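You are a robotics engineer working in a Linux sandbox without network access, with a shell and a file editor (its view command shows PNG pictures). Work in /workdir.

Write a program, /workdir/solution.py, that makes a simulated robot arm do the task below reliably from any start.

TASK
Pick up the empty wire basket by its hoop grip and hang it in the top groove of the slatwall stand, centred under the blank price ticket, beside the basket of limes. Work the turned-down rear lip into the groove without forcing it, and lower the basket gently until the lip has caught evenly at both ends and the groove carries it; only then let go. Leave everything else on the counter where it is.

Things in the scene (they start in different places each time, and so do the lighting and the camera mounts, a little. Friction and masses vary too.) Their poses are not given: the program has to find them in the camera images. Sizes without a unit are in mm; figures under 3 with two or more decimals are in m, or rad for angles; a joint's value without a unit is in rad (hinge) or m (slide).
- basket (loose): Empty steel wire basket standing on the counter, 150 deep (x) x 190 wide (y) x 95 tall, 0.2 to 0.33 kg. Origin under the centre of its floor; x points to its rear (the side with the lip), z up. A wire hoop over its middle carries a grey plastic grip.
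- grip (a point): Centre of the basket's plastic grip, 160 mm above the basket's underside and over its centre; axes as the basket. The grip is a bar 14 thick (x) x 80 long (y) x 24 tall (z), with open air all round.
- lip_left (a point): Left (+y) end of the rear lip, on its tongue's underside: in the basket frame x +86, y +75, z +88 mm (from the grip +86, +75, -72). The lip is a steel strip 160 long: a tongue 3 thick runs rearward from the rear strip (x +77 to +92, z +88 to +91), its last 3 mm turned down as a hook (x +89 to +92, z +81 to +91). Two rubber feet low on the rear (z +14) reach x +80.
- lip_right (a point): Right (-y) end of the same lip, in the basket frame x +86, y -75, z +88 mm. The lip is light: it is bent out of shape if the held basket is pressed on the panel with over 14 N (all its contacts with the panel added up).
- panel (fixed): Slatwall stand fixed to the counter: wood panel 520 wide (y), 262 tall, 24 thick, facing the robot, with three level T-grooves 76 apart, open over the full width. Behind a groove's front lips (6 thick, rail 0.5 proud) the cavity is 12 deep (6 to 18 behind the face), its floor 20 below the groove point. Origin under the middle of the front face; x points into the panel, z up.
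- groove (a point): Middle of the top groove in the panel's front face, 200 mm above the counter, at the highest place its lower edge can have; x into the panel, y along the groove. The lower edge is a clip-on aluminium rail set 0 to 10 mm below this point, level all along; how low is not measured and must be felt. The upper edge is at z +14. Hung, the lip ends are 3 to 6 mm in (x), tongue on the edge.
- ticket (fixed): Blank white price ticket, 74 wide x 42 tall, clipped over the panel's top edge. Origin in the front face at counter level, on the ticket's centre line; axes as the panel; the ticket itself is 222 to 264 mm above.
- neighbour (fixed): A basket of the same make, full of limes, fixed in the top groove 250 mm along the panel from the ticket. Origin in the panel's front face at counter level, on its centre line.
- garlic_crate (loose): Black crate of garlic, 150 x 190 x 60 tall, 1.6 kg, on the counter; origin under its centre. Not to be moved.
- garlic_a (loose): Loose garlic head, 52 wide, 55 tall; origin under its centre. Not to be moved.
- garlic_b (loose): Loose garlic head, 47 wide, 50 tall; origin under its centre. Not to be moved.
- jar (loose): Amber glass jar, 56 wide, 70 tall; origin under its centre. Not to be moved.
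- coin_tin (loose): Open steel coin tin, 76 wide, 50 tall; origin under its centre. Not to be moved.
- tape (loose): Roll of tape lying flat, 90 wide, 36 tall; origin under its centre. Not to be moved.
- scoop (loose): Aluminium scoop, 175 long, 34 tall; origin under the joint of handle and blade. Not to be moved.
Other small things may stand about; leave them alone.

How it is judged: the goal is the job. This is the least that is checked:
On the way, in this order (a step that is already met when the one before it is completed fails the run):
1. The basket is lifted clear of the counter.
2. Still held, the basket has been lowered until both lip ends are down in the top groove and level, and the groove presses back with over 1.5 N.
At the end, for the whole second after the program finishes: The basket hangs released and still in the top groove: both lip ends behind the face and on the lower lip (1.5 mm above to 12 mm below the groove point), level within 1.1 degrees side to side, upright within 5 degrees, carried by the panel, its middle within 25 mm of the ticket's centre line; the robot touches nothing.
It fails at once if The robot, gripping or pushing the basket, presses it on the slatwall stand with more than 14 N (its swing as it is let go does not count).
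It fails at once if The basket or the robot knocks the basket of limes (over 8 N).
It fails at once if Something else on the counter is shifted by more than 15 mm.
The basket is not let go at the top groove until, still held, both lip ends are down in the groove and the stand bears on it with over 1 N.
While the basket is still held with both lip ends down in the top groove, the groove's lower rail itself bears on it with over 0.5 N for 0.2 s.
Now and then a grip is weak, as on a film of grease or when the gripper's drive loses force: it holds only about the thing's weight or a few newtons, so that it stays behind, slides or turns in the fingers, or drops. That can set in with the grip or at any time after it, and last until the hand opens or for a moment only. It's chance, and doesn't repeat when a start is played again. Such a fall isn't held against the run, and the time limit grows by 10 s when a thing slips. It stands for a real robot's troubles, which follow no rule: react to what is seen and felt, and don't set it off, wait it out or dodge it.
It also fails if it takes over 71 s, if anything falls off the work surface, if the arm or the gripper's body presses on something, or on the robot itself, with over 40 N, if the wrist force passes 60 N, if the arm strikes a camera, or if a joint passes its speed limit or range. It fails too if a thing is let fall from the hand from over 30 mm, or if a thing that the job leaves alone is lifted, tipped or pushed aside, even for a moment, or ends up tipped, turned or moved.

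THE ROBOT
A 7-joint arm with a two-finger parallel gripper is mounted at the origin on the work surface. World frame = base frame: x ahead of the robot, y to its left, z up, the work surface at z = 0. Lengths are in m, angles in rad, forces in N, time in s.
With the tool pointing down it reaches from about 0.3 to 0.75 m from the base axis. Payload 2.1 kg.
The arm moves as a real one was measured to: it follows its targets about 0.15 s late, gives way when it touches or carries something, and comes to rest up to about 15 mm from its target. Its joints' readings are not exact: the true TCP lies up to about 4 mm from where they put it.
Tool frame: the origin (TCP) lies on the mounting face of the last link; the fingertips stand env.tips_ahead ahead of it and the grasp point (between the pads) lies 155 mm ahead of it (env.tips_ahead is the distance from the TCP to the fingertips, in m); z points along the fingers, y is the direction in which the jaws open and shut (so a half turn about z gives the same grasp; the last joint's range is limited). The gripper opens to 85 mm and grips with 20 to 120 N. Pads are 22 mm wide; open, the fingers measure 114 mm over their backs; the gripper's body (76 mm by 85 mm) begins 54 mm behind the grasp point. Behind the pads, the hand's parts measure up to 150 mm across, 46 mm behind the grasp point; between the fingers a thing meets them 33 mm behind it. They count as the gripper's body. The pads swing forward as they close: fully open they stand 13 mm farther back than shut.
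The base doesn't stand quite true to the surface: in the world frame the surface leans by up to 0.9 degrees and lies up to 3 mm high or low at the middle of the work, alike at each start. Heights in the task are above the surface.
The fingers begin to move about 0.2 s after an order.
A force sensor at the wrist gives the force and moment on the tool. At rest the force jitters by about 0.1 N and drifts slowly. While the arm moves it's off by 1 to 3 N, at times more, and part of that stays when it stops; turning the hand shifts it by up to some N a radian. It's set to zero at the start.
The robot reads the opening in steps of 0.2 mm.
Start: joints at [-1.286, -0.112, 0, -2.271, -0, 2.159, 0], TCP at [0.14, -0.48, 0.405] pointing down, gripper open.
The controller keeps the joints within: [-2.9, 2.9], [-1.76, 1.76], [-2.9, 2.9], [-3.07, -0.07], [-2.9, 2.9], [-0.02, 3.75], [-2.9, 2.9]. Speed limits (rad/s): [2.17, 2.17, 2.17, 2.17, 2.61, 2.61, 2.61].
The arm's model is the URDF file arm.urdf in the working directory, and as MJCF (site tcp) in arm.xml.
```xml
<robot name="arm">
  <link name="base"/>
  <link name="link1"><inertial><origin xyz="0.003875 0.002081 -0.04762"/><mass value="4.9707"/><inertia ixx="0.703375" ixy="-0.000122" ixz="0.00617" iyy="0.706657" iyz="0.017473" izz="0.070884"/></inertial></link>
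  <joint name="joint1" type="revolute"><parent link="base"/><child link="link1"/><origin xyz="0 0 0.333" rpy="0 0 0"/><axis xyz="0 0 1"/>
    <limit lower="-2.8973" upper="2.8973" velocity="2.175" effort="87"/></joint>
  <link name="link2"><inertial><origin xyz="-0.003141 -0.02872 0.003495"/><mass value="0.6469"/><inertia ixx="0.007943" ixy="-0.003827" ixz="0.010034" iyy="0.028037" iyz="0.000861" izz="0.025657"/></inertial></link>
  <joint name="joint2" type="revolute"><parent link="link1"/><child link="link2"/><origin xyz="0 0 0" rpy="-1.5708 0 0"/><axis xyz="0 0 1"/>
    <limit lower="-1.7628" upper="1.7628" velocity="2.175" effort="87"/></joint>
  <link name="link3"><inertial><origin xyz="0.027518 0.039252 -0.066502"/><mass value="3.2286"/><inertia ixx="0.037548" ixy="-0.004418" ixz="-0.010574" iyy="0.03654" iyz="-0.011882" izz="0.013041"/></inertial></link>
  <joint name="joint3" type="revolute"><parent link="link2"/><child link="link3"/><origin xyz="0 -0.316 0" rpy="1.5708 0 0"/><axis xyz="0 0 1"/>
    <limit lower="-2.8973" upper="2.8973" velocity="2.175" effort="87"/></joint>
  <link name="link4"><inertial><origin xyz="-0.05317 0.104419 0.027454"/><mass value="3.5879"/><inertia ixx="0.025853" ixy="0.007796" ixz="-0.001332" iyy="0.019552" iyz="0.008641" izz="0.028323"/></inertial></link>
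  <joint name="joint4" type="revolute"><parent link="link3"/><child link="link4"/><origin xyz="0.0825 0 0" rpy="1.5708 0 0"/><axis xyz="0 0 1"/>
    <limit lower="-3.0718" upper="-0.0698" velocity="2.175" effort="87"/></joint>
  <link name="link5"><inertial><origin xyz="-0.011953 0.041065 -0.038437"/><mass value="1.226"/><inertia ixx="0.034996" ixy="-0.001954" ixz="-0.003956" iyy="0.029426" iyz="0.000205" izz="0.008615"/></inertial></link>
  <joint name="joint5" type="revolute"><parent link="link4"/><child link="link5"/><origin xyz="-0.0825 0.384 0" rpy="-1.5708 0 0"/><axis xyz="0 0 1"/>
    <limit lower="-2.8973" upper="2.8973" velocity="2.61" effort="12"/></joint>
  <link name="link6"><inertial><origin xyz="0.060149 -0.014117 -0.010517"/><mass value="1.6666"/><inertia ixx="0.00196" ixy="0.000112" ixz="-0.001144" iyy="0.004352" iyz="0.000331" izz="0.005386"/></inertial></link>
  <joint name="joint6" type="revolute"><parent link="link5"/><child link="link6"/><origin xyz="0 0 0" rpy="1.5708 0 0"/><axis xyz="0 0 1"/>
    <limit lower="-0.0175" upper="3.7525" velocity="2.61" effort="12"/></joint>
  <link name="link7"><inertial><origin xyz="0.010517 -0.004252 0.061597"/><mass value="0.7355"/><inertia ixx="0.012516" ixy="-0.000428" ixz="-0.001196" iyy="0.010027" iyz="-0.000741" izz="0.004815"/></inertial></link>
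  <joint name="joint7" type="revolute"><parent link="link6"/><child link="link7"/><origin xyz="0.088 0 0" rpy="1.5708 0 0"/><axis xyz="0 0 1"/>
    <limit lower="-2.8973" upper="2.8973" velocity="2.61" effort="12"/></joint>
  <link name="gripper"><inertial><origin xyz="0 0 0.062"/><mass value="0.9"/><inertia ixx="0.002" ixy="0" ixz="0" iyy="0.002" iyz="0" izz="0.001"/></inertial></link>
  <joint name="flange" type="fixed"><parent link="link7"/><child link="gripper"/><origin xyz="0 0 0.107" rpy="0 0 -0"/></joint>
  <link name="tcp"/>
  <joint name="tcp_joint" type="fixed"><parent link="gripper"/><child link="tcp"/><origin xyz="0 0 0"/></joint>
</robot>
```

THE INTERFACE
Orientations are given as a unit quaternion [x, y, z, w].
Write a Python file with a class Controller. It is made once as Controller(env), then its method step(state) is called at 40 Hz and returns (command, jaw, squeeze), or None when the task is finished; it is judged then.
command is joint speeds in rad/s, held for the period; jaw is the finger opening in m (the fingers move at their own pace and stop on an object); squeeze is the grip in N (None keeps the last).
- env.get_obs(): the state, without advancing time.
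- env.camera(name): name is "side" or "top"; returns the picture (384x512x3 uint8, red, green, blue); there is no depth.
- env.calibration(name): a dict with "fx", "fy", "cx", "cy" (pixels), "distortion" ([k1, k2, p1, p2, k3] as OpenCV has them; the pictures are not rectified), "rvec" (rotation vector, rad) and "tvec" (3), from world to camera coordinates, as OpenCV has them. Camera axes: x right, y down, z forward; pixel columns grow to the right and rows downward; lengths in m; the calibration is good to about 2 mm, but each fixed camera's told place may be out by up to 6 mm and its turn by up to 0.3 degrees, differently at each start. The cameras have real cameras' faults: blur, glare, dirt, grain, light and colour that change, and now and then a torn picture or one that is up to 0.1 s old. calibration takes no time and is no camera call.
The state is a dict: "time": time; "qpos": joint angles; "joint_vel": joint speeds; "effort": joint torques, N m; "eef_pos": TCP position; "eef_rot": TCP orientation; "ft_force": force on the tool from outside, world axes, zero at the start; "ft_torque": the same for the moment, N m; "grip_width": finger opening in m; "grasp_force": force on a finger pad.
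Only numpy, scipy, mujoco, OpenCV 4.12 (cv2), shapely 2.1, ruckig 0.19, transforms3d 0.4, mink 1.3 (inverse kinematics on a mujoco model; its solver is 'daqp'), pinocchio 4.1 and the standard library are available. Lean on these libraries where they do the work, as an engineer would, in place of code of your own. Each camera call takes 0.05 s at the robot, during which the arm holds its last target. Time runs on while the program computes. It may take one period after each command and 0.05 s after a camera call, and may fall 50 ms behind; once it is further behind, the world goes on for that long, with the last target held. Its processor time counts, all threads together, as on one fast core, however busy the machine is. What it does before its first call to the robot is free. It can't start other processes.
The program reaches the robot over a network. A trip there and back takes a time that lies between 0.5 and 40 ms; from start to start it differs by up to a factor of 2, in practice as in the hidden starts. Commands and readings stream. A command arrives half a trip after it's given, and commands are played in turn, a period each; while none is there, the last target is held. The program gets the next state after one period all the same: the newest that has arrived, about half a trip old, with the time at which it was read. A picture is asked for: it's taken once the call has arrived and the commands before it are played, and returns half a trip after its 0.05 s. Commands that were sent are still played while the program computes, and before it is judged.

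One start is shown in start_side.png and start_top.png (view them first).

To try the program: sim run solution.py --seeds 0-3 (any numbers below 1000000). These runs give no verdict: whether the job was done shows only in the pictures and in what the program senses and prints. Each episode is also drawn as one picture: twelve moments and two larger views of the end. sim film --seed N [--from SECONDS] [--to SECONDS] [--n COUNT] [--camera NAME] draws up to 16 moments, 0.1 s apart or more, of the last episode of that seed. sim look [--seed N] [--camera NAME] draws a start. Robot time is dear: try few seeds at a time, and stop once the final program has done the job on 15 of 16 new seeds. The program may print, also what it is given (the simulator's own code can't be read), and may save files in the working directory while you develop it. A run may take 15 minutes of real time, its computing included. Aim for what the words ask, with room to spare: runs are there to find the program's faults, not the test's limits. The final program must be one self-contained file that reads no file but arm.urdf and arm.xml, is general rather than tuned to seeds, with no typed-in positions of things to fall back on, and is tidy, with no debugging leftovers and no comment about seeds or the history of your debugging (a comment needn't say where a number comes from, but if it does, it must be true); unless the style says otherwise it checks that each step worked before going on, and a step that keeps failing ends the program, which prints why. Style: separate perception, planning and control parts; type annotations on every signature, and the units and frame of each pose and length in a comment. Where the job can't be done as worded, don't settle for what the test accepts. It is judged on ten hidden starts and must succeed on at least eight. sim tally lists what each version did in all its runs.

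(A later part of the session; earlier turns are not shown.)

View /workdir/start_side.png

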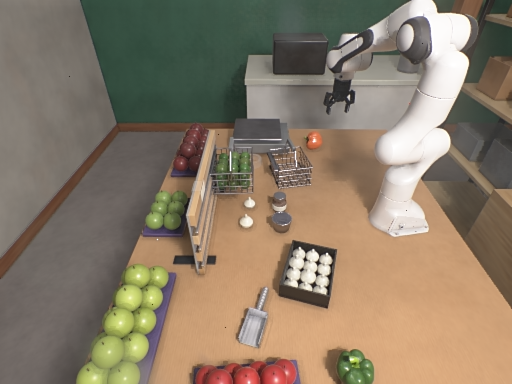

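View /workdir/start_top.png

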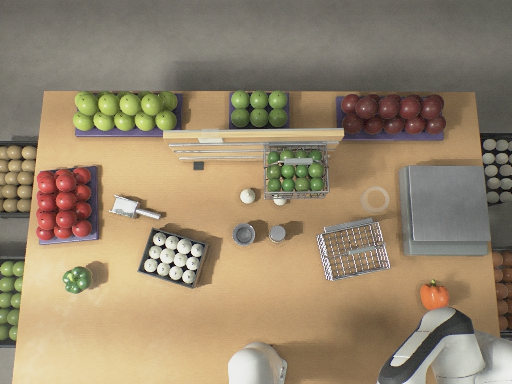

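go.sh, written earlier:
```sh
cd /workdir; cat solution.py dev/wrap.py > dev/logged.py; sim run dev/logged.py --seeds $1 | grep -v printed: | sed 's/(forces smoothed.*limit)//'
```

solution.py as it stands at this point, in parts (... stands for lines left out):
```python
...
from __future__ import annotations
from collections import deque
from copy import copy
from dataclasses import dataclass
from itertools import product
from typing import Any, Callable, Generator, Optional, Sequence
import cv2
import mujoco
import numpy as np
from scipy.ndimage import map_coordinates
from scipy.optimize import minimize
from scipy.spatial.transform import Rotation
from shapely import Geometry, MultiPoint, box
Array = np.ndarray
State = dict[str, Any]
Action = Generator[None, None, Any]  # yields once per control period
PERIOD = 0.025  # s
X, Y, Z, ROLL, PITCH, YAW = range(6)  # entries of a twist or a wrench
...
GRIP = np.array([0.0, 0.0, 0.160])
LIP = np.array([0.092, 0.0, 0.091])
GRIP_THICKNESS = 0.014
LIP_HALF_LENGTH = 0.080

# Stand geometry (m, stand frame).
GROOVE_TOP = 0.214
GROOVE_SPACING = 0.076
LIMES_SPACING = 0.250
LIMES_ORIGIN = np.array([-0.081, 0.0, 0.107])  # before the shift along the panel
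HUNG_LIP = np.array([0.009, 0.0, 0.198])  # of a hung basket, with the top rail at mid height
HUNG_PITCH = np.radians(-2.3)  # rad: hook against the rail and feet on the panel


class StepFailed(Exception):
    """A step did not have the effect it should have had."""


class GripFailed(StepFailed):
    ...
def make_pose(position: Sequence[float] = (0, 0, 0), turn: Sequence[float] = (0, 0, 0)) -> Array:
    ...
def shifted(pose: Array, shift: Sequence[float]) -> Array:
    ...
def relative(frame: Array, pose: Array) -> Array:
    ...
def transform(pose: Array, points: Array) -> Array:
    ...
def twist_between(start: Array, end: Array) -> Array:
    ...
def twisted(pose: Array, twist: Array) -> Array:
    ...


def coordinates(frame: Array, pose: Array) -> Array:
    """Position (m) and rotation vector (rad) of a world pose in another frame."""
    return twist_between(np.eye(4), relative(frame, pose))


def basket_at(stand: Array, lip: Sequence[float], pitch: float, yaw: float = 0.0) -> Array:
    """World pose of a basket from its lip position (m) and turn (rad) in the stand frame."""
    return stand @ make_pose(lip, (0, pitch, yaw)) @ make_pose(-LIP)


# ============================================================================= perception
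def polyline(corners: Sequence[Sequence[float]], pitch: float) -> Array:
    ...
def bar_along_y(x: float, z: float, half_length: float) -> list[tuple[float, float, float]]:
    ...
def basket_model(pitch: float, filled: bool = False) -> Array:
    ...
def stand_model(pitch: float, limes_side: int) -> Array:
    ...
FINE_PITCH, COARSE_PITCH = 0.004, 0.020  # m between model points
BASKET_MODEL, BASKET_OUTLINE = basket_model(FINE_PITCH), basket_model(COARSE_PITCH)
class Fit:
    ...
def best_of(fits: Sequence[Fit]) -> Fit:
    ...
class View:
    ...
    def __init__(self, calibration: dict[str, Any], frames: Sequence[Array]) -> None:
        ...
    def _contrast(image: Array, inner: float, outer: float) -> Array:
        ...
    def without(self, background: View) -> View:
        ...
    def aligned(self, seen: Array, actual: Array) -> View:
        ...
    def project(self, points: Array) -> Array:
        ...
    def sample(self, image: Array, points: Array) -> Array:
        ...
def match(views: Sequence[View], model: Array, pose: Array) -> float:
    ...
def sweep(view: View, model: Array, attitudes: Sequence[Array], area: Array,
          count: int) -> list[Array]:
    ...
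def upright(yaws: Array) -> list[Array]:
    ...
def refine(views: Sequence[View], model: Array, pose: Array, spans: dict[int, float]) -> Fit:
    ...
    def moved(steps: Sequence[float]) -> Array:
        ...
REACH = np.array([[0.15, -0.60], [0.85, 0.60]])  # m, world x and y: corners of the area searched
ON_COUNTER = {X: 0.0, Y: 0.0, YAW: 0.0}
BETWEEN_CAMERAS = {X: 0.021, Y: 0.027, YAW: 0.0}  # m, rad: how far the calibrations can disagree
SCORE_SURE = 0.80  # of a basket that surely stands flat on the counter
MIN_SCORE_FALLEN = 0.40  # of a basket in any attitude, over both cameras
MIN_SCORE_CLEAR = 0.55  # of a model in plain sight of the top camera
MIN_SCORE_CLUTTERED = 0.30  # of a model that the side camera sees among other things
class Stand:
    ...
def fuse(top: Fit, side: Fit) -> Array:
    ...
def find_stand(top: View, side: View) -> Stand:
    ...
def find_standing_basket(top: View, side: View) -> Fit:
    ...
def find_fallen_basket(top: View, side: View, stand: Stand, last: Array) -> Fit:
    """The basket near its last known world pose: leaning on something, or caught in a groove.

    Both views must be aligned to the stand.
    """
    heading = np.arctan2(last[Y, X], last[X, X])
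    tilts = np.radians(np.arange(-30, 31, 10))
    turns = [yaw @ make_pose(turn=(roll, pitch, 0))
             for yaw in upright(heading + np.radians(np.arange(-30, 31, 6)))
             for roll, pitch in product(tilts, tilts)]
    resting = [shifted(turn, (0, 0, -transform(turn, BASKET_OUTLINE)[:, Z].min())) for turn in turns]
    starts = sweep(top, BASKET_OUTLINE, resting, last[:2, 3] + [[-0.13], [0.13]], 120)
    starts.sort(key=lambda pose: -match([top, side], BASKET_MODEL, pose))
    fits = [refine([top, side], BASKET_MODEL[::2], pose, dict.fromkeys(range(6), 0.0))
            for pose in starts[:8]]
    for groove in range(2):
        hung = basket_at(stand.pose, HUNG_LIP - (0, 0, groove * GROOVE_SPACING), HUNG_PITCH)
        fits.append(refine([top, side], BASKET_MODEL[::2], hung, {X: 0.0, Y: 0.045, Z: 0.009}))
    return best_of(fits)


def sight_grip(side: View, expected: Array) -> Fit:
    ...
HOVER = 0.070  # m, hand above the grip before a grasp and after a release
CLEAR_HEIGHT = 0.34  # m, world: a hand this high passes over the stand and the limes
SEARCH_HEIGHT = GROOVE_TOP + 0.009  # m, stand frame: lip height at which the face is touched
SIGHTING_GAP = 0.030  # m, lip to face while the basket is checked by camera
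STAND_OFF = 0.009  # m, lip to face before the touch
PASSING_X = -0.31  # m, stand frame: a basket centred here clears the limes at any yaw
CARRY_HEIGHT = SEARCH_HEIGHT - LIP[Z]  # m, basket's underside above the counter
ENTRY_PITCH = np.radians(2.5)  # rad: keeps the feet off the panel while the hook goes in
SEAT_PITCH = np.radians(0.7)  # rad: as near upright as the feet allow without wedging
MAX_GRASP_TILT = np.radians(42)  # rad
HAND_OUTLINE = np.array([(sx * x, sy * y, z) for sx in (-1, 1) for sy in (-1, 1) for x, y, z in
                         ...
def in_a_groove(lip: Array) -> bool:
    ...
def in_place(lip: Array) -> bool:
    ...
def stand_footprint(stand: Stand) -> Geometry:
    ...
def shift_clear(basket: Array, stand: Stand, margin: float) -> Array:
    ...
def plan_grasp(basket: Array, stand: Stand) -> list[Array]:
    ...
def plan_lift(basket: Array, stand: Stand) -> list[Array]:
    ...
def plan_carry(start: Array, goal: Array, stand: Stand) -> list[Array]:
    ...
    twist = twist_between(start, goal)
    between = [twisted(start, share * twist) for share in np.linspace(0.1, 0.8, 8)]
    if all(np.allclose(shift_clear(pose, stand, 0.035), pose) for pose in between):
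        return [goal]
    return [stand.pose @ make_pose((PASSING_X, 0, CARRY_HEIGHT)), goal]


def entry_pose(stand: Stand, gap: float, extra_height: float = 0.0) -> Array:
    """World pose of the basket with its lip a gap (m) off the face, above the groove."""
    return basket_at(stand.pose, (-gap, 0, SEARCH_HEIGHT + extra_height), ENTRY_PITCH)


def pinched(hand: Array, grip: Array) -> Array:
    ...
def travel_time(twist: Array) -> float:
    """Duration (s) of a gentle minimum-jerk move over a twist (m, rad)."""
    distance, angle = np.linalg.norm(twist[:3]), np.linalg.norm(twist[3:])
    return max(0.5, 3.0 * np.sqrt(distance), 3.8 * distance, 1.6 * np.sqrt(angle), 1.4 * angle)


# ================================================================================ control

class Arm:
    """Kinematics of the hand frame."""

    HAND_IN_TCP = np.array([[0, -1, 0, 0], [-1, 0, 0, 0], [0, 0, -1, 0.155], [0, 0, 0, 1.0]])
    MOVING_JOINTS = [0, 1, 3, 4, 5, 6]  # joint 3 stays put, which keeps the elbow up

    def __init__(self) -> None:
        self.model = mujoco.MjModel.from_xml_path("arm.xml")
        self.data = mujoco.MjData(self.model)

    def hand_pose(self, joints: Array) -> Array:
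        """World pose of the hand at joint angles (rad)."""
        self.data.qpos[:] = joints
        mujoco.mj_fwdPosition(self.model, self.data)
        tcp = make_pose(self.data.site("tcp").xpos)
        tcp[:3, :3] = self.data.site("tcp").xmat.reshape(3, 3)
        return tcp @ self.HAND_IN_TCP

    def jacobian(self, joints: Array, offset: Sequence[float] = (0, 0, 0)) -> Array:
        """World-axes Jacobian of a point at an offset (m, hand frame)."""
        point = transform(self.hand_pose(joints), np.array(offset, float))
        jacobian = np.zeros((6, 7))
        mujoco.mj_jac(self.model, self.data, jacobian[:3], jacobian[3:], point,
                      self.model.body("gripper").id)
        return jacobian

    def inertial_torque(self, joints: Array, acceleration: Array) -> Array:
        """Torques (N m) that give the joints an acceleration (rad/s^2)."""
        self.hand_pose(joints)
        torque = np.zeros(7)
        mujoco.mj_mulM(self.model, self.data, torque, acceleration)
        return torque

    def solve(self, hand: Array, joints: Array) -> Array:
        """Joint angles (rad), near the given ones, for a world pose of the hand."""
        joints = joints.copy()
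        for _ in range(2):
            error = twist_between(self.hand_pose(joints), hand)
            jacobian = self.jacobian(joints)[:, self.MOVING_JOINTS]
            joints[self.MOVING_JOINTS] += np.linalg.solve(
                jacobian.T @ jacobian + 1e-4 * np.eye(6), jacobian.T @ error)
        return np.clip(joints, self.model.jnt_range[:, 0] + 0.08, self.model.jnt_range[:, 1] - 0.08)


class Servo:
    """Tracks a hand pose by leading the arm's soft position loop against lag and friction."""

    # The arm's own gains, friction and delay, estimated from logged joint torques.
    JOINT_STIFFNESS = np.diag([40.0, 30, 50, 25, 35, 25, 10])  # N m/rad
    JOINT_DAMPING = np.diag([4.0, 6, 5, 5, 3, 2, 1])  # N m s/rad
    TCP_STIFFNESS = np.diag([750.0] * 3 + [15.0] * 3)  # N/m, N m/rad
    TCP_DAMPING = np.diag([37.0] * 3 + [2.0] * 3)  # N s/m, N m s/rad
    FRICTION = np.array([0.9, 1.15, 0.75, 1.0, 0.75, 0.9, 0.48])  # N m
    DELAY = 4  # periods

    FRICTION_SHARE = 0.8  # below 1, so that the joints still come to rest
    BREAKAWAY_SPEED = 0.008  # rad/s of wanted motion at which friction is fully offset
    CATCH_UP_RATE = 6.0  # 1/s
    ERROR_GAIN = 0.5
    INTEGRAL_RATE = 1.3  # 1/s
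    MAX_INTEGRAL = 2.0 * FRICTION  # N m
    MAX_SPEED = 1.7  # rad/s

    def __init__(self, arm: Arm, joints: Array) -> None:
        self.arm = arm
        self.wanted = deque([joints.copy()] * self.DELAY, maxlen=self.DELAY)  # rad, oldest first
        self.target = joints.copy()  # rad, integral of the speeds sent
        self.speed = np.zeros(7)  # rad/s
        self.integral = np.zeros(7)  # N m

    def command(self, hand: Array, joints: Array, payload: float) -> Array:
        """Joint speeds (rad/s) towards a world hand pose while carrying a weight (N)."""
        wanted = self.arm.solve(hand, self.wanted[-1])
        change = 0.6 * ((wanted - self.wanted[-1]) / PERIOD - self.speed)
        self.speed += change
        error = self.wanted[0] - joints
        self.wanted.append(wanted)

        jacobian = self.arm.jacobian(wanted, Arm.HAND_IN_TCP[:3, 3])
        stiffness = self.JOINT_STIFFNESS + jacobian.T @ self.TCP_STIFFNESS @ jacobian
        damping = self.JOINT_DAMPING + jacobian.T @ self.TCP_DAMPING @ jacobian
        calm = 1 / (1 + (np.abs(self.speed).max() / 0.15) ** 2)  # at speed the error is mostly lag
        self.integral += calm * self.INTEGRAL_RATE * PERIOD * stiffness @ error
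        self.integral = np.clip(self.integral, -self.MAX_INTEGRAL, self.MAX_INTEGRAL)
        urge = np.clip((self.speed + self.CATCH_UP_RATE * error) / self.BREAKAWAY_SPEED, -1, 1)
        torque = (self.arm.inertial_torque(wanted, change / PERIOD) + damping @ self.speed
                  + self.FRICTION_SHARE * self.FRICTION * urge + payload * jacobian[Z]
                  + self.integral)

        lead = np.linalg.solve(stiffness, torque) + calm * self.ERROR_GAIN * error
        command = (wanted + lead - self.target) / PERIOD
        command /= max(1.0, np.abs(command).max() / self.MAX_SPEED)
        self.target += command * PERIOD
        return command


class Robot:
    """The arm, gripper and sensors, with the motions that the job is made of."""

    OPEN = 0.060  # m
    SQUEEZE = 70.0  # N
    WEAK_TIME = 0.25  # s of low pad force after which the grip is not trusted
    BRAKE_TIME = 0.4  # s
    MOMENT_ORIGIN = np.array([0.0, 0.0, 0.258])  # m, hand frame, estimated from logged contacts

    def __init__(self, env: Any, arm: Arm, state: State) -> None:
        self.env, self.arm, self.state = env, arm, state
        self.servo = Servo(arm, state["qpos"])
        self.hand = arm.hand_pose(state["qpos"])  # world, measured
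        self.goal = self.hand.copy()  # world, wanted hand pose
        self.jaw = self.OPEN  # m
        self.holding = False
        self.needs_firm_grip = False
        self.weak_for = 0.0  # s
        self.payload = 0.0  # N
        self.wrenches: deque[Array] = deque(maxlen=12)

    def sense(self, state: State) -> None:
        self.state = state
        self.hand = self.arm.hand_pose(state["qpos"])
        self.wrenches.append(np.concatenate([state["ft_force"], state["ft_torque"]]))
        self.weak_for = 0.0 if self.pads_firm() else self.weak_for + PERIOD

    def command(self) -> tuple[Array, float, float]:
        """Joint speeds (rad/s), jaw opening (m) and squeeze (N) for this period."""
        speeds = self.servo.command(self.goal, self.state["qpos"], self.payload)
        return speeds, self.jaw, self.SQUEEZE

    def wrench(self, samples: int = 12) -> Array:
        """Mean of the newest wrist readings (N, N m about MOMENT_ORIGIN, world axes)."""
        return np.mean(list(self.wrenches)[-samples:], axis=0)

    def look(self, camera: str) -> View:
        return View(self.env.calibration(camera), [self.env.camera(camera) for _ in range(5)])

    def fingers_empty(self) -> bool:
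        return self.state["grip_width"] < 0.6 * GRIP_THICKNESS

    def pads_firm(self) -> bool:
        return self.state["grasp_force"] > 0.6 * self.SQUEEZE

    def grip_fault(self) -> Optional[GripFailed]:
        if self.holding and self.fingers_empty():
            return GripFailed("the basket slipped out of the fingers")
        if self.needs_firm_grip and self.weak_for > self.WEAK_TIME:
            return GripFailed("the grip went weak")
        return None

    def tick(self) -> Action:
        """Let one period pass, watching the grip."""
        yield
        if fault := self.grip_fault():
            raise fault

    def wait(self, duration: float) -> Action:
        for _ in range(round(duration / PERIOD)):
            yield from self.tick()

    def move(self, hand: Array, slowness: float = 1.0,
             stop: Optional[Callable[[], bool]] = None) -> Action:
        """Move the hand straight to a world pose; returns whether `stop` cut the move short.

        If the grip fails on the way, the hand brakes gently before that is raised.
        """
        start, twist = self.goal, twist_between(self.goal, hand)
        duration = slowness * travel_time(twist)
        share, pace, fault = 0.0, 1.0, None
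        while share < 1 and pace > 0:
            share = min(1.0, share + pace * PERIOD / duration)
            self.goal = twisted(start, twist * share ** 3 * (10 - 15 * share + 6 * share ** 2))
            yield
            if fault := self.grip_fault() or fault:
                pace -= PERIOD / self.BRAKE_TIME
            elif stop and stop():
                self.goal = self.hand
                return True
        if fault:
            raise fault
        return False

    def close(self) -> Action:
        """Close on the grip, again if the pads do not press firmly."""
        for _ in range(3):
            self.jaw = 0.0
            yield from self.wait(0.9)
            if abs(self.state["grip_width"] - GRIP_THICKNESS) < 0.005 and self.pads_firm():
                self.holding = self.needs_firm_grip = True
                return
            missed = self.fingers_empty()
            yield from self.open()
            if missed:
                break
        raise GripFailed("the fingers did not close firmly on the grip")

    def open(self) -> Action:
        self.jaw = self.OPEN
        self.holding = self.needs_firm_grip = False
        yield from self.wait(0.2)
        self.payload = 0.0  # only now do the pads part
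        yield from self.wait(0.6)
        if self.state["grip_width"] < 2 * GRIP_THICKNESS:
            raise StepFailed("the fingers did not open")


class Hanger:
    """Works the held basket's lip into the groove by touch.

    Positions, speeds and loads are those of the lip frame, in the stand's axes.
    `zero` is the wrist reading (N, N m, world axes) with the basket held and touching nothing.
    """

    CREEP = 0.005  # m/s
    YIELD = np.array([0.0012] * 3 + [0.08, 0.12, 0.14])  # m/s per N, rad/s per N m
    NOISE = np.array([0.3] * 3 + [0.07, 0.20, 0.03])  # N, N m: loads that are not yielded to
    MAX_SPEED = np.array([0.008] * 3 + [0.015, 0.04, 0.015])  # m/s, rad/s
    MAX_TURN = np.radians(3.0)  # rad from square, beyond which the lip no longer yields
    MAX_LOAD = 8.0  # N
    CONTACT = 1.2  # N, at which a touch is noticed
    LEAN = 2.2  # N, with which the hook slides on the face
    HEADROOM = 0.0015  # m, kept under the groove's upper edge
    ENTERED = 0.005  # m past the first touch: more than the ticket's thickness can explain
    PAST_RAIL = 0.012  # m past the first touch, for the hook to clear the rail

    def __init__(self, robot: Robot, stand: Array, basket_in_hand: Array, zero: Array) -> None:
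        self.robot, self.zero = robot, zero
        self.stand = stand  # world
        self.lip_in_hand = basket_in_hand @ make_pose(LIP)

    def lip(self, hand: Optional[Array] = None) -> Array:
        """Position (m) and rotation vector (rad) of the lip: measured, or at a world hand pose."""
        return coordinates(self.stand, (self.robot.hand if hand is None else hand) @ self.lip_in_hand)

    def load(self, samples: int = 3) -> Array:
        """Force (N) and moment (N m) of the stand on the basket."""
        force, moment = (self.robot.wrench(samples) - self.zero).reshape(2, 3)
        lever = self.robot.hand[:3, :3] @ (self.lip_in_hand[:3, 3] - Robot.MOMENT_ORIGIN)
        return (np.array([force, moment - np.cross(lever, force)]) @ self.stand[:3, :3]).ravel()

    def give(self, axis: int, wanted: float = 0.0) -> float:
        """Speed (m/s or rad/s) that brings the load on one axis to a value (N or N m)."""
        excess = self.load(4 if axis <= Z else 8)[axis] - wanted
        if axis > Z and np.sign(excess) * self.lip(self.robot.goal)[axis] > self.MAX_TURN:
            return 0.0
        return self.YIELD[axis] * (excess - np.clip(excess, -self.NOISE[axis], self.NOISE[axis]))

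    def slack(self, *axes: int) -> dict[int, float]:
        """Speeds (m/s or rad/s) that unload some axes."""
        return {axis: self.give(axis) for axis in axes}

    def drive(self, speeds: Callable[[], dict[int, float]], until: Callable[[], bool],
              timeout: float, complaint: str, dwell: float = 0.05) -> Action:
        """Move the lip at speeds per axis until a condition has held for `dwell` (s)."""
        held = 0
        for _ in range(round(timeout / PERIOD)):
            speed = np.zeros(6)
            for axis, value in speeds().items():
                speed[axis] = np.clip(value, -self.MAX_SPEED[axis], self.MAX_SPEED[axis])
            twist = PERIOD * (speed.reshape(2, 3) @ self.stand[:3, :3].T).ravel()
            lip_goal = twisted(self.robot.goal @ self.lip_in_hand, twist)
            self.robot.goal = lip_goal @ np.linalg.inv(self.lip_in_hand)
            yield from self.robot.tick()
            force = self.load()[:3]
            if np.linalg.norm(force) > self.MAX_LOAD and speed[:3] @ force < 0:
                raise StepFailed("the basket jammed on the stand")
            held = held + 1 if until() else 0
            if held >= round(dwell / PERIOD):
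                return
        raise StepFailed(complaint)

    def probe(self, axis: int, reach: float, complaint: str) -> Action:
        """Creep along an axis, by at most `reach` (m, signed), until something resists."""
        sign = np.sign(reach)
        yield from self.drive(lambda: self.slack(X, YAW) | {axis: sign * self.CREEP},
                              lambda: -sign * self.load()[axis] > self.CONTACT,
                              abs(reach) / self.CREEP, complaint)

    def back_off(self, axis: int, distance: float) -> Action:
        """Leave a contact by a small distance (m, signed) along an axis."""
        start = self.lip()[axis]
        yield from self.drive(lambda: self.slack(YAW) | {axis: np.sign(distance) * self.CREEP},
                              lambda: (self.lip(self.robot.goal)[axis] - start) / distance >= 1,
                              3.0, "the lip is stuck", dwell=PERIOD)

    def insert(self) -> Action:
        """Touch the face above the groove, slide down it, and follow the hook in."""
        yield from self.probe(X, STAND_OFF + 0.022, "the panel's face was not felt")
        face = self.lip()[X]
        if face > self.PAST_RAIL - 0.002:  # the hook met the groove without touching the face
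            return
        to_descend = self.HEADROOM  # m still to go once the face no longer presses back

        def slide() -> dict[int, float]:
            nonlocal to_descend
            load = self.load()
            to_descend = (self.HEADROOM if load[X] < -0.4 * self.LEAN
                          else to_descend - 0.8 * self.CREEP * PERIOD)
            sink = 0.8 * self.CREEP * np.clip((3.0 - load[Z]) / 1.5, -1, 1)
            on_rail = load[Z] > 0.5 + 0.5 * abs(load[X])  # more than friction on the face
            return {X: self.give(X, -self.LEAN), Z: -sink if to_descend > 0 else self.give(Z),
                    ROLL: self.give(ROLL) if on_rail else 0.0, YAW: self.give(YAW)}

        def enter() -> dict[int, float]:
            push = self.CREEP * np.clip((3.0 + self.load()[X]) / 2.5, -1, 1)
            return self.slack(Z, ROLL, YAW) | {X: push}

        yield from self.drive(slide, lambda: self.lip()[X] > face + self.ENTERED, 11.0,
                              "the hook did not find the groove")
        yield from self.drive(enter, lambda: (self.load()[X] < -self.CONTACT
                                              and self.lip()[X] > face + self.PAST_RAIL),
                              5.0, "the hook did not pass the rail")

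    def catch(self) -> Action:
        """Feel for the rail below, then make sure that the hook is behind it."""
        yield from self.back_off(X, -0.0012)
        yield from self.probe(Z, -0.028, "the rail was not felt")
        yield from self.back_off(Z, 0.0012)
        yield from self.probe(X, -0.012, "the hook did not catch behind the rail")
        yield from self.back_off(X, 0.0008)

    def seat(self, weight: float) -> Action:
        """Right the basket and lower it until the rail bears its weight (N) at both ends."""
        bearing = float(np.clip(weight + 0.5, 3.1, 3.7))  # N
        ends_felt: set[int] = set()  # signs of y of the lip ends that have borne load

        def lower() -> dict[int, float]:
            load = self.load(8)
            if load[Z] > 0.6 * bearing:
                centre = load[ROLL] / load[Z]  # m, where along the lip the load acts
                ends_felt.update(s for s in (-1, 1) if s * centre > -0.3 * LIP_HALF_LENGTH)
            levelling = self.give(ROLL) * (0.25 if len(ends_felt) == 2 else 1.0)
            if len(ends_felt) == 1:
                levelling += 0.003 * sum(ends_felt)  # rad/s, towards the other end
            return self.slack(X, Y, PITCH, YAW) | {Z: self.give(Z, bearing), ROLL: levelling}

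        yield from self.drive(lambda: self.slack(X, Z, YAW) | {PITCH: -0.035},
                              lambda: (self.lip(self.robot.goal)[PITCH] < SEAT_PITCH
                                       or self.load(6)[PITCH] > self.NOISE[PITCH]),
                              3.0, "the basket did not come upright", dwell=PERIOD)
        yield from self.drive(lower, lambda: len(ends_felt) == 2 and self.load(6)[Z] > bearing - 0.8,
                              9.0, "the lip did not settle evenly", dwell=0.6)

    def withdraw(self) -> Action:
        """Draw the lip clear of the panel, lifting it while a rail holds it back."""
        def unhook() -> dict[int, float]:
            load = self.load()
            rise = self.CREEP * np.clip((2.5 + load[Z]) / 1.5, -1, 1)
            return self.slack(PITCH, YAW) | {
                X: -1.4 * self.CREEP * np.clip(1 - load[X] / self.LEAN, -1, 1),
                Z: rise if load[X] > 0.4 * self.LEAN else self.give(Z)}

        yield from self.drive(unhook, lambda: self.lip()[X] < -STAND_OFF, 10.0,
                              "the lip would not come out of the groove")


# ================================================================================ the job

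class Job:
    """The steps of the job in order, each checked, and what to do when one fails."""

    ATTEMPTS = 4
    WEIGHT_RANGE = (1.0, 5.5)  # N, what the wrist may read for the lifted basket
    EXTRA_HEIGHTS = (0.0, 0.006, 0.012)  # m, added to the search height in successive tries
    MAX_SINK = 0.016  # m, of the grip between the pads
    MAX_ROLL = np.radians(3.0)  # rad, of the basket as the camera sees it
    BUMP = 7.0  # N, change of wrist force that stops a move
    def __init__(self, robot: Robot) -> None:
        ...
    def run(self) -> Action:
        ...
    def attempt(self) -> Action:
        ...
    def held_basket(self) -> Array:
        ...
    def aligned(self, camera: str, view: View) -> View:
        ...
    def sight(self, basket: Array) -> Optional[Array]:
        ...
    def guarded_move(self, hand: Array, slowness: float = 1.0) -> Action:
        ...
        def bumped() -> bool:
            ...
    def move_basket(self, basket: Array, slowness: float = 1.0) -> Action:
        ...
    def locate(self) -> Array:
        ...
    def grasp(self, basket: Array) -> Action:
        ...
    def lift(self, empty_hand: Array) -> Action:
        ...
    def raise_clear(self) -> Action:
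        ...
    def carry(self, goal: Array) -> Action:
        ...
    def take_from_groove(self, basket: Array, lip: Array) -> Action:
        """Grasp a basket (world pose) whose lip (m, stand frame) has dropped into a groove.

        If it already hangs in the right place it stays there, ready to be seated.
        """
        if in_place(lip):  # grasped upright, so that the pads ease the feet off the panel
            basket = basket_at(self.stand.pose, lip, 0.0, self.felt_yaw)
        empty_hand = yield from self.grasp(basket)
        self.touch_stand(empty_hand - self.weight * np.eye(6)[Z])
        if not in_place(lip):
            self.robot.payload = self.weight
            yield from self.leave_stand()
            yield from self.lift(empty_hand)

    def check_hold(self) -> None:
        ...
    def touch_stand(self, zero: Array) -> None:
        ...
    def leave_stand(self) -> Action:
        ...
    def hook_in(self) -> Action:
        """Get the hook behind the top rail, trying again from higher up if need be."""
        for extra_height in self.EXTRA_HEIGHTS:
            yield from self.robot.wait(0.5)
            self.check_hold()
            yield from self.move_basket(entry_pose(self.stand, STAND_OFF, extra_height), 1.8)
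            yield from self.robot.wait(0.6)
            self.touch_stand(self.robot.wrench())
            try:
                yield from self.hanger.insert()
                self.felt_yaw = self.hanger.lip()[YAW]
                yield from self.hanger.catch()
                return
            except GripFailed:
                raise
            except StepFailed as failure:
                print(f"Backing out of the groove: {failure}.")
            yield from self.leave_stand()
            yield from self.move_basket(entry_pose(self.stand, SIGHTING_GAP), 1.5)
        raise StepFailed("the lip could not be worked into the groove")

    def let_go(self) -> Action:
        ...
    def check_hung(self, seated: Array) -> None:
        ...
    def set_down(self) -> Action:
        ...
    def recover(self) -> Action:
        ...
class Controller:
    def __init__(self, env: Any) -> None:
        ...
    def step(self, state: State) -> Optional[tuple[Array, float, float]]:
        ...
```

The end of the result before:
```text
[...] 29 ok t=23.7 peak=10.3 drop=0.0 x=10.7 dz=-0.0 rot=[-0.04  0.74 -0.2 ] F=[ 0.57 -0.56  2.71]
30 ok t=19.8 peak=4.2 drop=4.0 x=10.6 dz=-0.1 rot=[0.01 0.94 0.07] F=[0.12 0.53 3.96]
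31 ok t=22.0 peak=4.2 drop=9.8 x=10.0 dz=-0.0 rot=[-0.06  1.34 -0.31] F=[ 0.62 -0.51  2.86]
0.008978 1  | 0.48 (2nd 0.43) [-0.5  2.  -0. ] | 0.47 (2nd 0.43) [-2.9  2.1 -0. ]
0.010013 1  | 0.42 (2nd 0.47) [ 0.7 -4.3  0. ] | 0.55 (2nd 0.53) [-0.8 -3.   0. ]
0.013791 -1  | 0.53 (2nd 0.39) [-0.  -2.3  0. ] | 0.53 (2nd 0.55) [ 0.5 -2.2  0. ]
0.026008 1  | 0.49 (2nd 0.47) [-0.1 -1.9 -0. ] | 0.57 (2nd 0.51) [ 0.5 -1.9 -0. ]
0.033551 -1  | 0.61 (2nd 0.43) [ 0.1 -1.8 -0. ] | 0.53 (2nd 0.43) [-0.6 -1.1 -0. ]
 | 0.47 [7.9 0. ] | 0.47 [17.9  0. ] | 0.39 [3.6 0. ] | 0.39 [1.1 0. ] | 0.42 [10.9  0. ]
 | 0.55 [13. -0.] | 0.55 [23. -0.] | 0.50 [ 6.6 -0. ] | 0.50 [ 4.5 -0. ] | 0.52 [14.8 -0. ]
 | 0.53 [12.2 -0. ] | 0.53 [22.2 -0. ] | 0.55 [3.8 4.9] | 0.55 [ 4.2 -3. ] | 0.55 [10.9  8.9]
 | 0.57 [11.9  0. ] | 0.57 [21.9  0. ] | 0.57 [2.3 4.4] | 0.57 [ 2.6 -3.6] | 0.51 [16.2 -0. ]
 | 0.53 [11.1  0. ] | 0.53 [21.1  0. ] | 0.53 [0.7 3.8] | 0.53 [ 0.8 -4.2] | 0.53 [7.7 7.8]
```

```bash
cd /workdir; python3 - <<'E'
s=open('solution.py').read()
def rep(a,b):
    global s
    assert s.count(a)==1,(s.count(a),a)
    s=s.replace(a,b)
def between(a,b,new):
    global s
    i=s.index(a);j=s.index(b,i);s=s[:i]+new+s[j:]
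between("        def lower()","    def withdraw",'''        def borne() -> bool:
            return self.load(10)[Z] > bearing - 0.8

        def lower() -> dict[int, float]:
            if borne():
                load = self.load(10)
                centre = load[ROLL] / load[Z]  # m, where along the lip the load acts
                ends_felt.update(s for s in (-1, 1) if s * centre > -0.15 * LIP_HALF_LENGTH)
            levelling = self.give(ROLL) * (0.25 if len(ends_felt) == 2 else 1.0)
            levelling += 0.005 * sum(ends_felt)  # rad/s, lowers the end not yet felt
            return self.slack(X, Y, PITCH, YAW) | {Z: self.give(Z, bearing), ROLL: levelling}

        yield from self.drive(lambda: self.slack(X, Z, YAW) | {PITCH: -0.035},
                              lambda: (self.lip(self.robot.goal)[PITCH] < SEAT_PITCH
                                       or self.load(6)[PITCH] > self.NOISE[PITCH]),
                              3.0, "the basket did not come upright", dwell=PERIOD)
        yield from self.robot.wait(0.3)
        self.rezero()
        yield from self.drive(lower, lambda: len(ends_felt) == 2 and borne(), 10.0,
                              "the lip did not settle evenly", dwell=0.6)

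''')
rep('''    def give(self''','''    def rezero(self) -> None:
        """Take out the sensor's drift, unless the load is large enough to be a contact."""
        if np.linalg.norm(self.load(12)[:3]) < 0.75 * self.CONTACT:
            self.zero = self.robot.wrench()

    def give(self''')
rep("""            nonlocal to_descend
""","""            nonlocal to_descend
            if self.lip()[Z] < HUNG_LIP[Z]:
                raise StepFailed("the hook slid past the groove")
""")
rep("    EXTRA_HEIGHTS = (0.0, 0.006, 0.012)  # m, added to the search height in successive tries\n","    GROOVE_TRIES = ((0.0, 0.0), (0.006, 0.02), (0.010, -0.02))  # extra height (m) and roll (rad)\n")
rep("for extra_height in self.EXTRA_HEIGHTS","for extra_height, roll in self.GROOVE_TRIES")
rep("STAND_OFF, extra_height), 1.8)","STAND_OFF, extra_height, roll), 1.8)")
rep("extra_height: float = 0.0) -> Array","extra_height: float = 0.0, roll: float = 0.0) -> Array")
rep('''with its lip a gap (m) off the face, above the groove."""''','''with its lip above the groove, off the face (m, m, rad)."""''')
rep("SEARCH_HEIGHT + extra_height), ENTRY_PITCH)","SEARCH_HEIGHT + extra_height), (roll, ENTRY_PITCH, 0))")
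rep("pitch: float, yaw: float = 0.0) -> Array","turn: Sequence[float]) -> Array");rep("make_pose(lip, (0, pitch, yaw))","make_pose(lip, turn)")
rep("HUNG_PITCH = np.radians(-2.3)","HUNG_TURN = np.radians([0, -2.3, 0])");s=s.replace("HUNG_PITCH","HUNG_TURN")
rep("lip, 0.0, self.felt_yaw)","lip, (0, 0, self.felt_yaw))")
rep("trying again from higher up if need be","trying again higher and rolled if need be")
open('solution.py','w').write(s)
E
export OMP_NUM_THREADS=1; ROLL=2.8 python3 dev/osim.py 1 32 | cut -c1-75 | awk 'NR==2||NR==9||NR==12||NR==25||NR==18';  python3 dev/osim.py 1 32 | cut -c1-75 | sort -t= -k3 -n | tail -4; bash dev/go.sh 6-11
```

```text
0 ok t=17.4 peak=5.2 drop=5.4 x=10.7 dz=3.3 rot=[-2.5   1.94 -0.26] F=[-0.7
7 the hook slid past the groove t=10.5 peak=3.5 drop=0.0 x=-0.5 dz=-3.4 rot
10 ok t=20.9 peak=5.1 drop=4.3 x=10.8 dz=-0.0 rot=[-0.04  0.92 -0.14] F=[ 0
16 ok t=23.9 peak=12.0 drop=0.0 x=11.1 dz=0.0 rot=[-0.01  0.04  0.46] F=[ 0
23 ok t=20.9 peak=4.3 drop=7.2 x=10.8 dz=-0.0 rot=[ 0.06  1.14 -0.05] F=[ 0
21 ok t=20.3 peak=6.0 drop=9.6 x=11.1 dz=-0.2 rot=[0.01 2.48 0.06] F=[0.71 
18 ok t=18.2 peak=6.3 drop=0.0 x=11.5 dz=0.0 rot=[ 0.03  0.21 -0.18] F=[0.8
29 ok t=20.1 peak=6.3 drop=0.0 x=10.4 dz=-0.0 rot=[-0.03  0.75 -0.19] F=[1.
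28 ok t=21.0 peak=6.7 drop=5.3 x=10.8 dz=0.1 rot=[-0.04 -0.03 -0.  ] F=[-0.
seed 6: ran (36.24 s, 1.01 s of it while the program computed)
  peaks : {'wrist_N': 4.22, 'joint_speed': 0.66}
      sight 0.55 [-0.8  0.  -2.8 -0.   0.  -0. ]
      lip t:x,z  | 17.1: -2.7,222.4 | 23.1: 14.4,210.5 | 26.4: 13.4,197.2 | 28.3: 8.4,198.5 
      seated 29.8 [  8.5  -1.  197.9  -0.3   1.1  -0.9] [ 0.2  0.  -0.3  0.   0.5 -0.1] w 3.0
      lip t:x,z  
      seated 32.5 [  9.7  -0.7 196.9  -0.2   0.6  -0.9] [-0.4 -0.6  4.5 -0.3  0.4  0.3] w 3.0
      sight 0.43 [-1.6 -0.   1.4  0.   0.   0. ]
    Done: the basket hangs in the top groove.
      log 0.010013 peak load 4.7 
seed 7: ran (34.14 s, 0.97 s of it while the program computed)
  peaks : {'wrist_N': 4.04, 'joint_speed': 0.79}
      sight 0.65 [-1.9 -0.  -4.4  0.   0.  -0. ]
      lip t:x,z  | 14.7: -3.2,222.8 | 21.7: 15.1,207.3 | 24.6: 14.4,197.3 | 26.4: 9.1,198.7 
      seated 27.8 [  9.2   1.3 198.3   0.3   1.   -1.2] [ 0.2 -0.4  0.2  0.7  0.7  0.4] w 3.1
      lip t:x,z  
      seated 30.4 [ 10.   -0.1 196.9  -0.4   0.5  -1.2] [-1.  -0.1  4.4  0.7 -0.   0. ] w 3.1
      sight 0.67 [0.4 0.  0.1 0.  0.  0. ]
    Done: the basket hangs in the top groove.
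      log 0.040006 peak load 4.6 
seed 8: ran (36.58 s, 1.01 s of it while the program computed)
  peaks : {'wrist_N': 4.03, 'joint_speed': 0.68}
      sight 0.64 [-1.4 -0.  -2.3 -0.   0.   0. ]
      lip t:x,z  | 16.5: -4.4,222.8 | 23.1: 13.3,210.4 | 27.3: 12.0,192.8 | 29.2: 7.3,194.1 
      seated 30.6 [  7.5  -1.8 193.6  -0.3   1.    0.1] [ 0.2 -0.   0.1  0.4  0.9 -0.1] w 3.1
      lip t:x,z  
      seated 32.9 [  8.4  -0.7 192.4  -0.1   0.6   0.3] [-0.7 -0.7  3.9  0.2  0.3  0.4] w 3.1
      sight 0.61 [-2.1  0.   1.4 -0.  -0.   0. ]
    Done: the basket hangs in the top groove.
      log 0.023790 peak load 4.4 
seed 9: ran (38.75 s, 0.95 s of it while the program computed)
  peaks : {'wrist_N': 3.3, 'joint_speed': 0.69}
      sight 0.51 [ 5.9 -0.  -6.3 -0.  -0.  -0. ]
      lip t:x,z  | 16.9: -3.3,222.8 | 24.0: 14.6,206.8 | 28.7: 13.3,186.9 | 30.6: 8.6,188.1 
      seated 32.1 [  8.8  -1.1 187.6  -0.2   1.   -0.3] [ 0.2 -0.1 -0.1  0.5  0.8 -0. ] w 1.9
      lip t:x,z  
      seated 35.0 [ 10.   -0.6 186.4  -0.1   0.6  -0.3] [-0.1 -0.7  3.4 -0.5  0.9  0.2] w 1.9
      sight 0.60 [-0.9 -0.   1.5 -0.  -0.  -0. ]
    Done: the basket hangs in the top groove.
      log 0.021073 peak load 3.7 
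seed 10: ran (34.67 s, 0.88 s of it while the program computed)
  peaks : {'wrist_N': 3.51, 'joint_speed': 0.66}
      sight 0.62 [-1.3 -0.  -2.2 -0.   0.  -0. ]
      lip t:x,z  | 15.0: -2.2,222.8 | 21.6: 15.9,209.7 | 25.0: 15.0,197.1 | 26.8: 10.0,198.4 
      seated 28.2 [  9.9   2.2 198.1   0.4   1.1  -0.8] [ 0.2 -0.2  0.1  0.1  1.   0.1] w 2.0
      lip t:x,z  
      seated 31.0 [ 11.    0.1 196.7  -0.3   0.6  -1. ] [-1.  -0.2  3.9  0.7 -0.3  0.2] w 2.0
      sight 0.59 [ 0.5 -0.   1.   0.  -0.  -0. ]
    Done: the basket hangs in the top groove.
      log 0.018289 peak load 4.3 
seed 11: ran (41.61 s, 2.13 s of it while the program computed)
  peaks : {'wrist_N': 4.17, 'joint_speed': 0.74}
      sight 0.56 [ 0.6  0.  -1.9 -0.  -0.   0. ]
      lip t:x,z  | 16.8: -2.1,222.6 | 22.6: 14.9,210.9 | 25.8: 13.9,198.9 | 27.6: 9.0,200.3 
      seated 29.0 [  9.4  -0.2 199.7  -0.1   1.   -0.7] [ 0.1 -0.2 -0.   0.7  1.   0.2] w 3.4
      lip t:x,z  
      seated 31.5 [ 10.4  -0.6 198.4  -0.4   0.5  -0.5] [-0.2 -0.2  4.   0.1  0.2  0.1] w 3.4
      sight 0.48 [  3.1   0.  -29.3   0.   -0.   -0. ]
    Attempt 1 failed at 33.6 s: the basket is not seen hanging level.
    Done: the basket hangs in the top groove.
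      log 0.026008 peak load 4.1 
seed 6 drawn, picture: /workdir/pics/film_30_6.png
seed 7 drawn, picture: /workdir/pics/film_30_7.png
seed 8 drawn, picture: /workdir/pics/film_30_8.png
seed 9 drawn, picture: /workdir/pics/film_30_9.png
seed 10 drawn, picture: /workdir/pics/film_30_10.png
seed 11 drawn, picture: /workdir/pics/film_30_11.png
6 run
```

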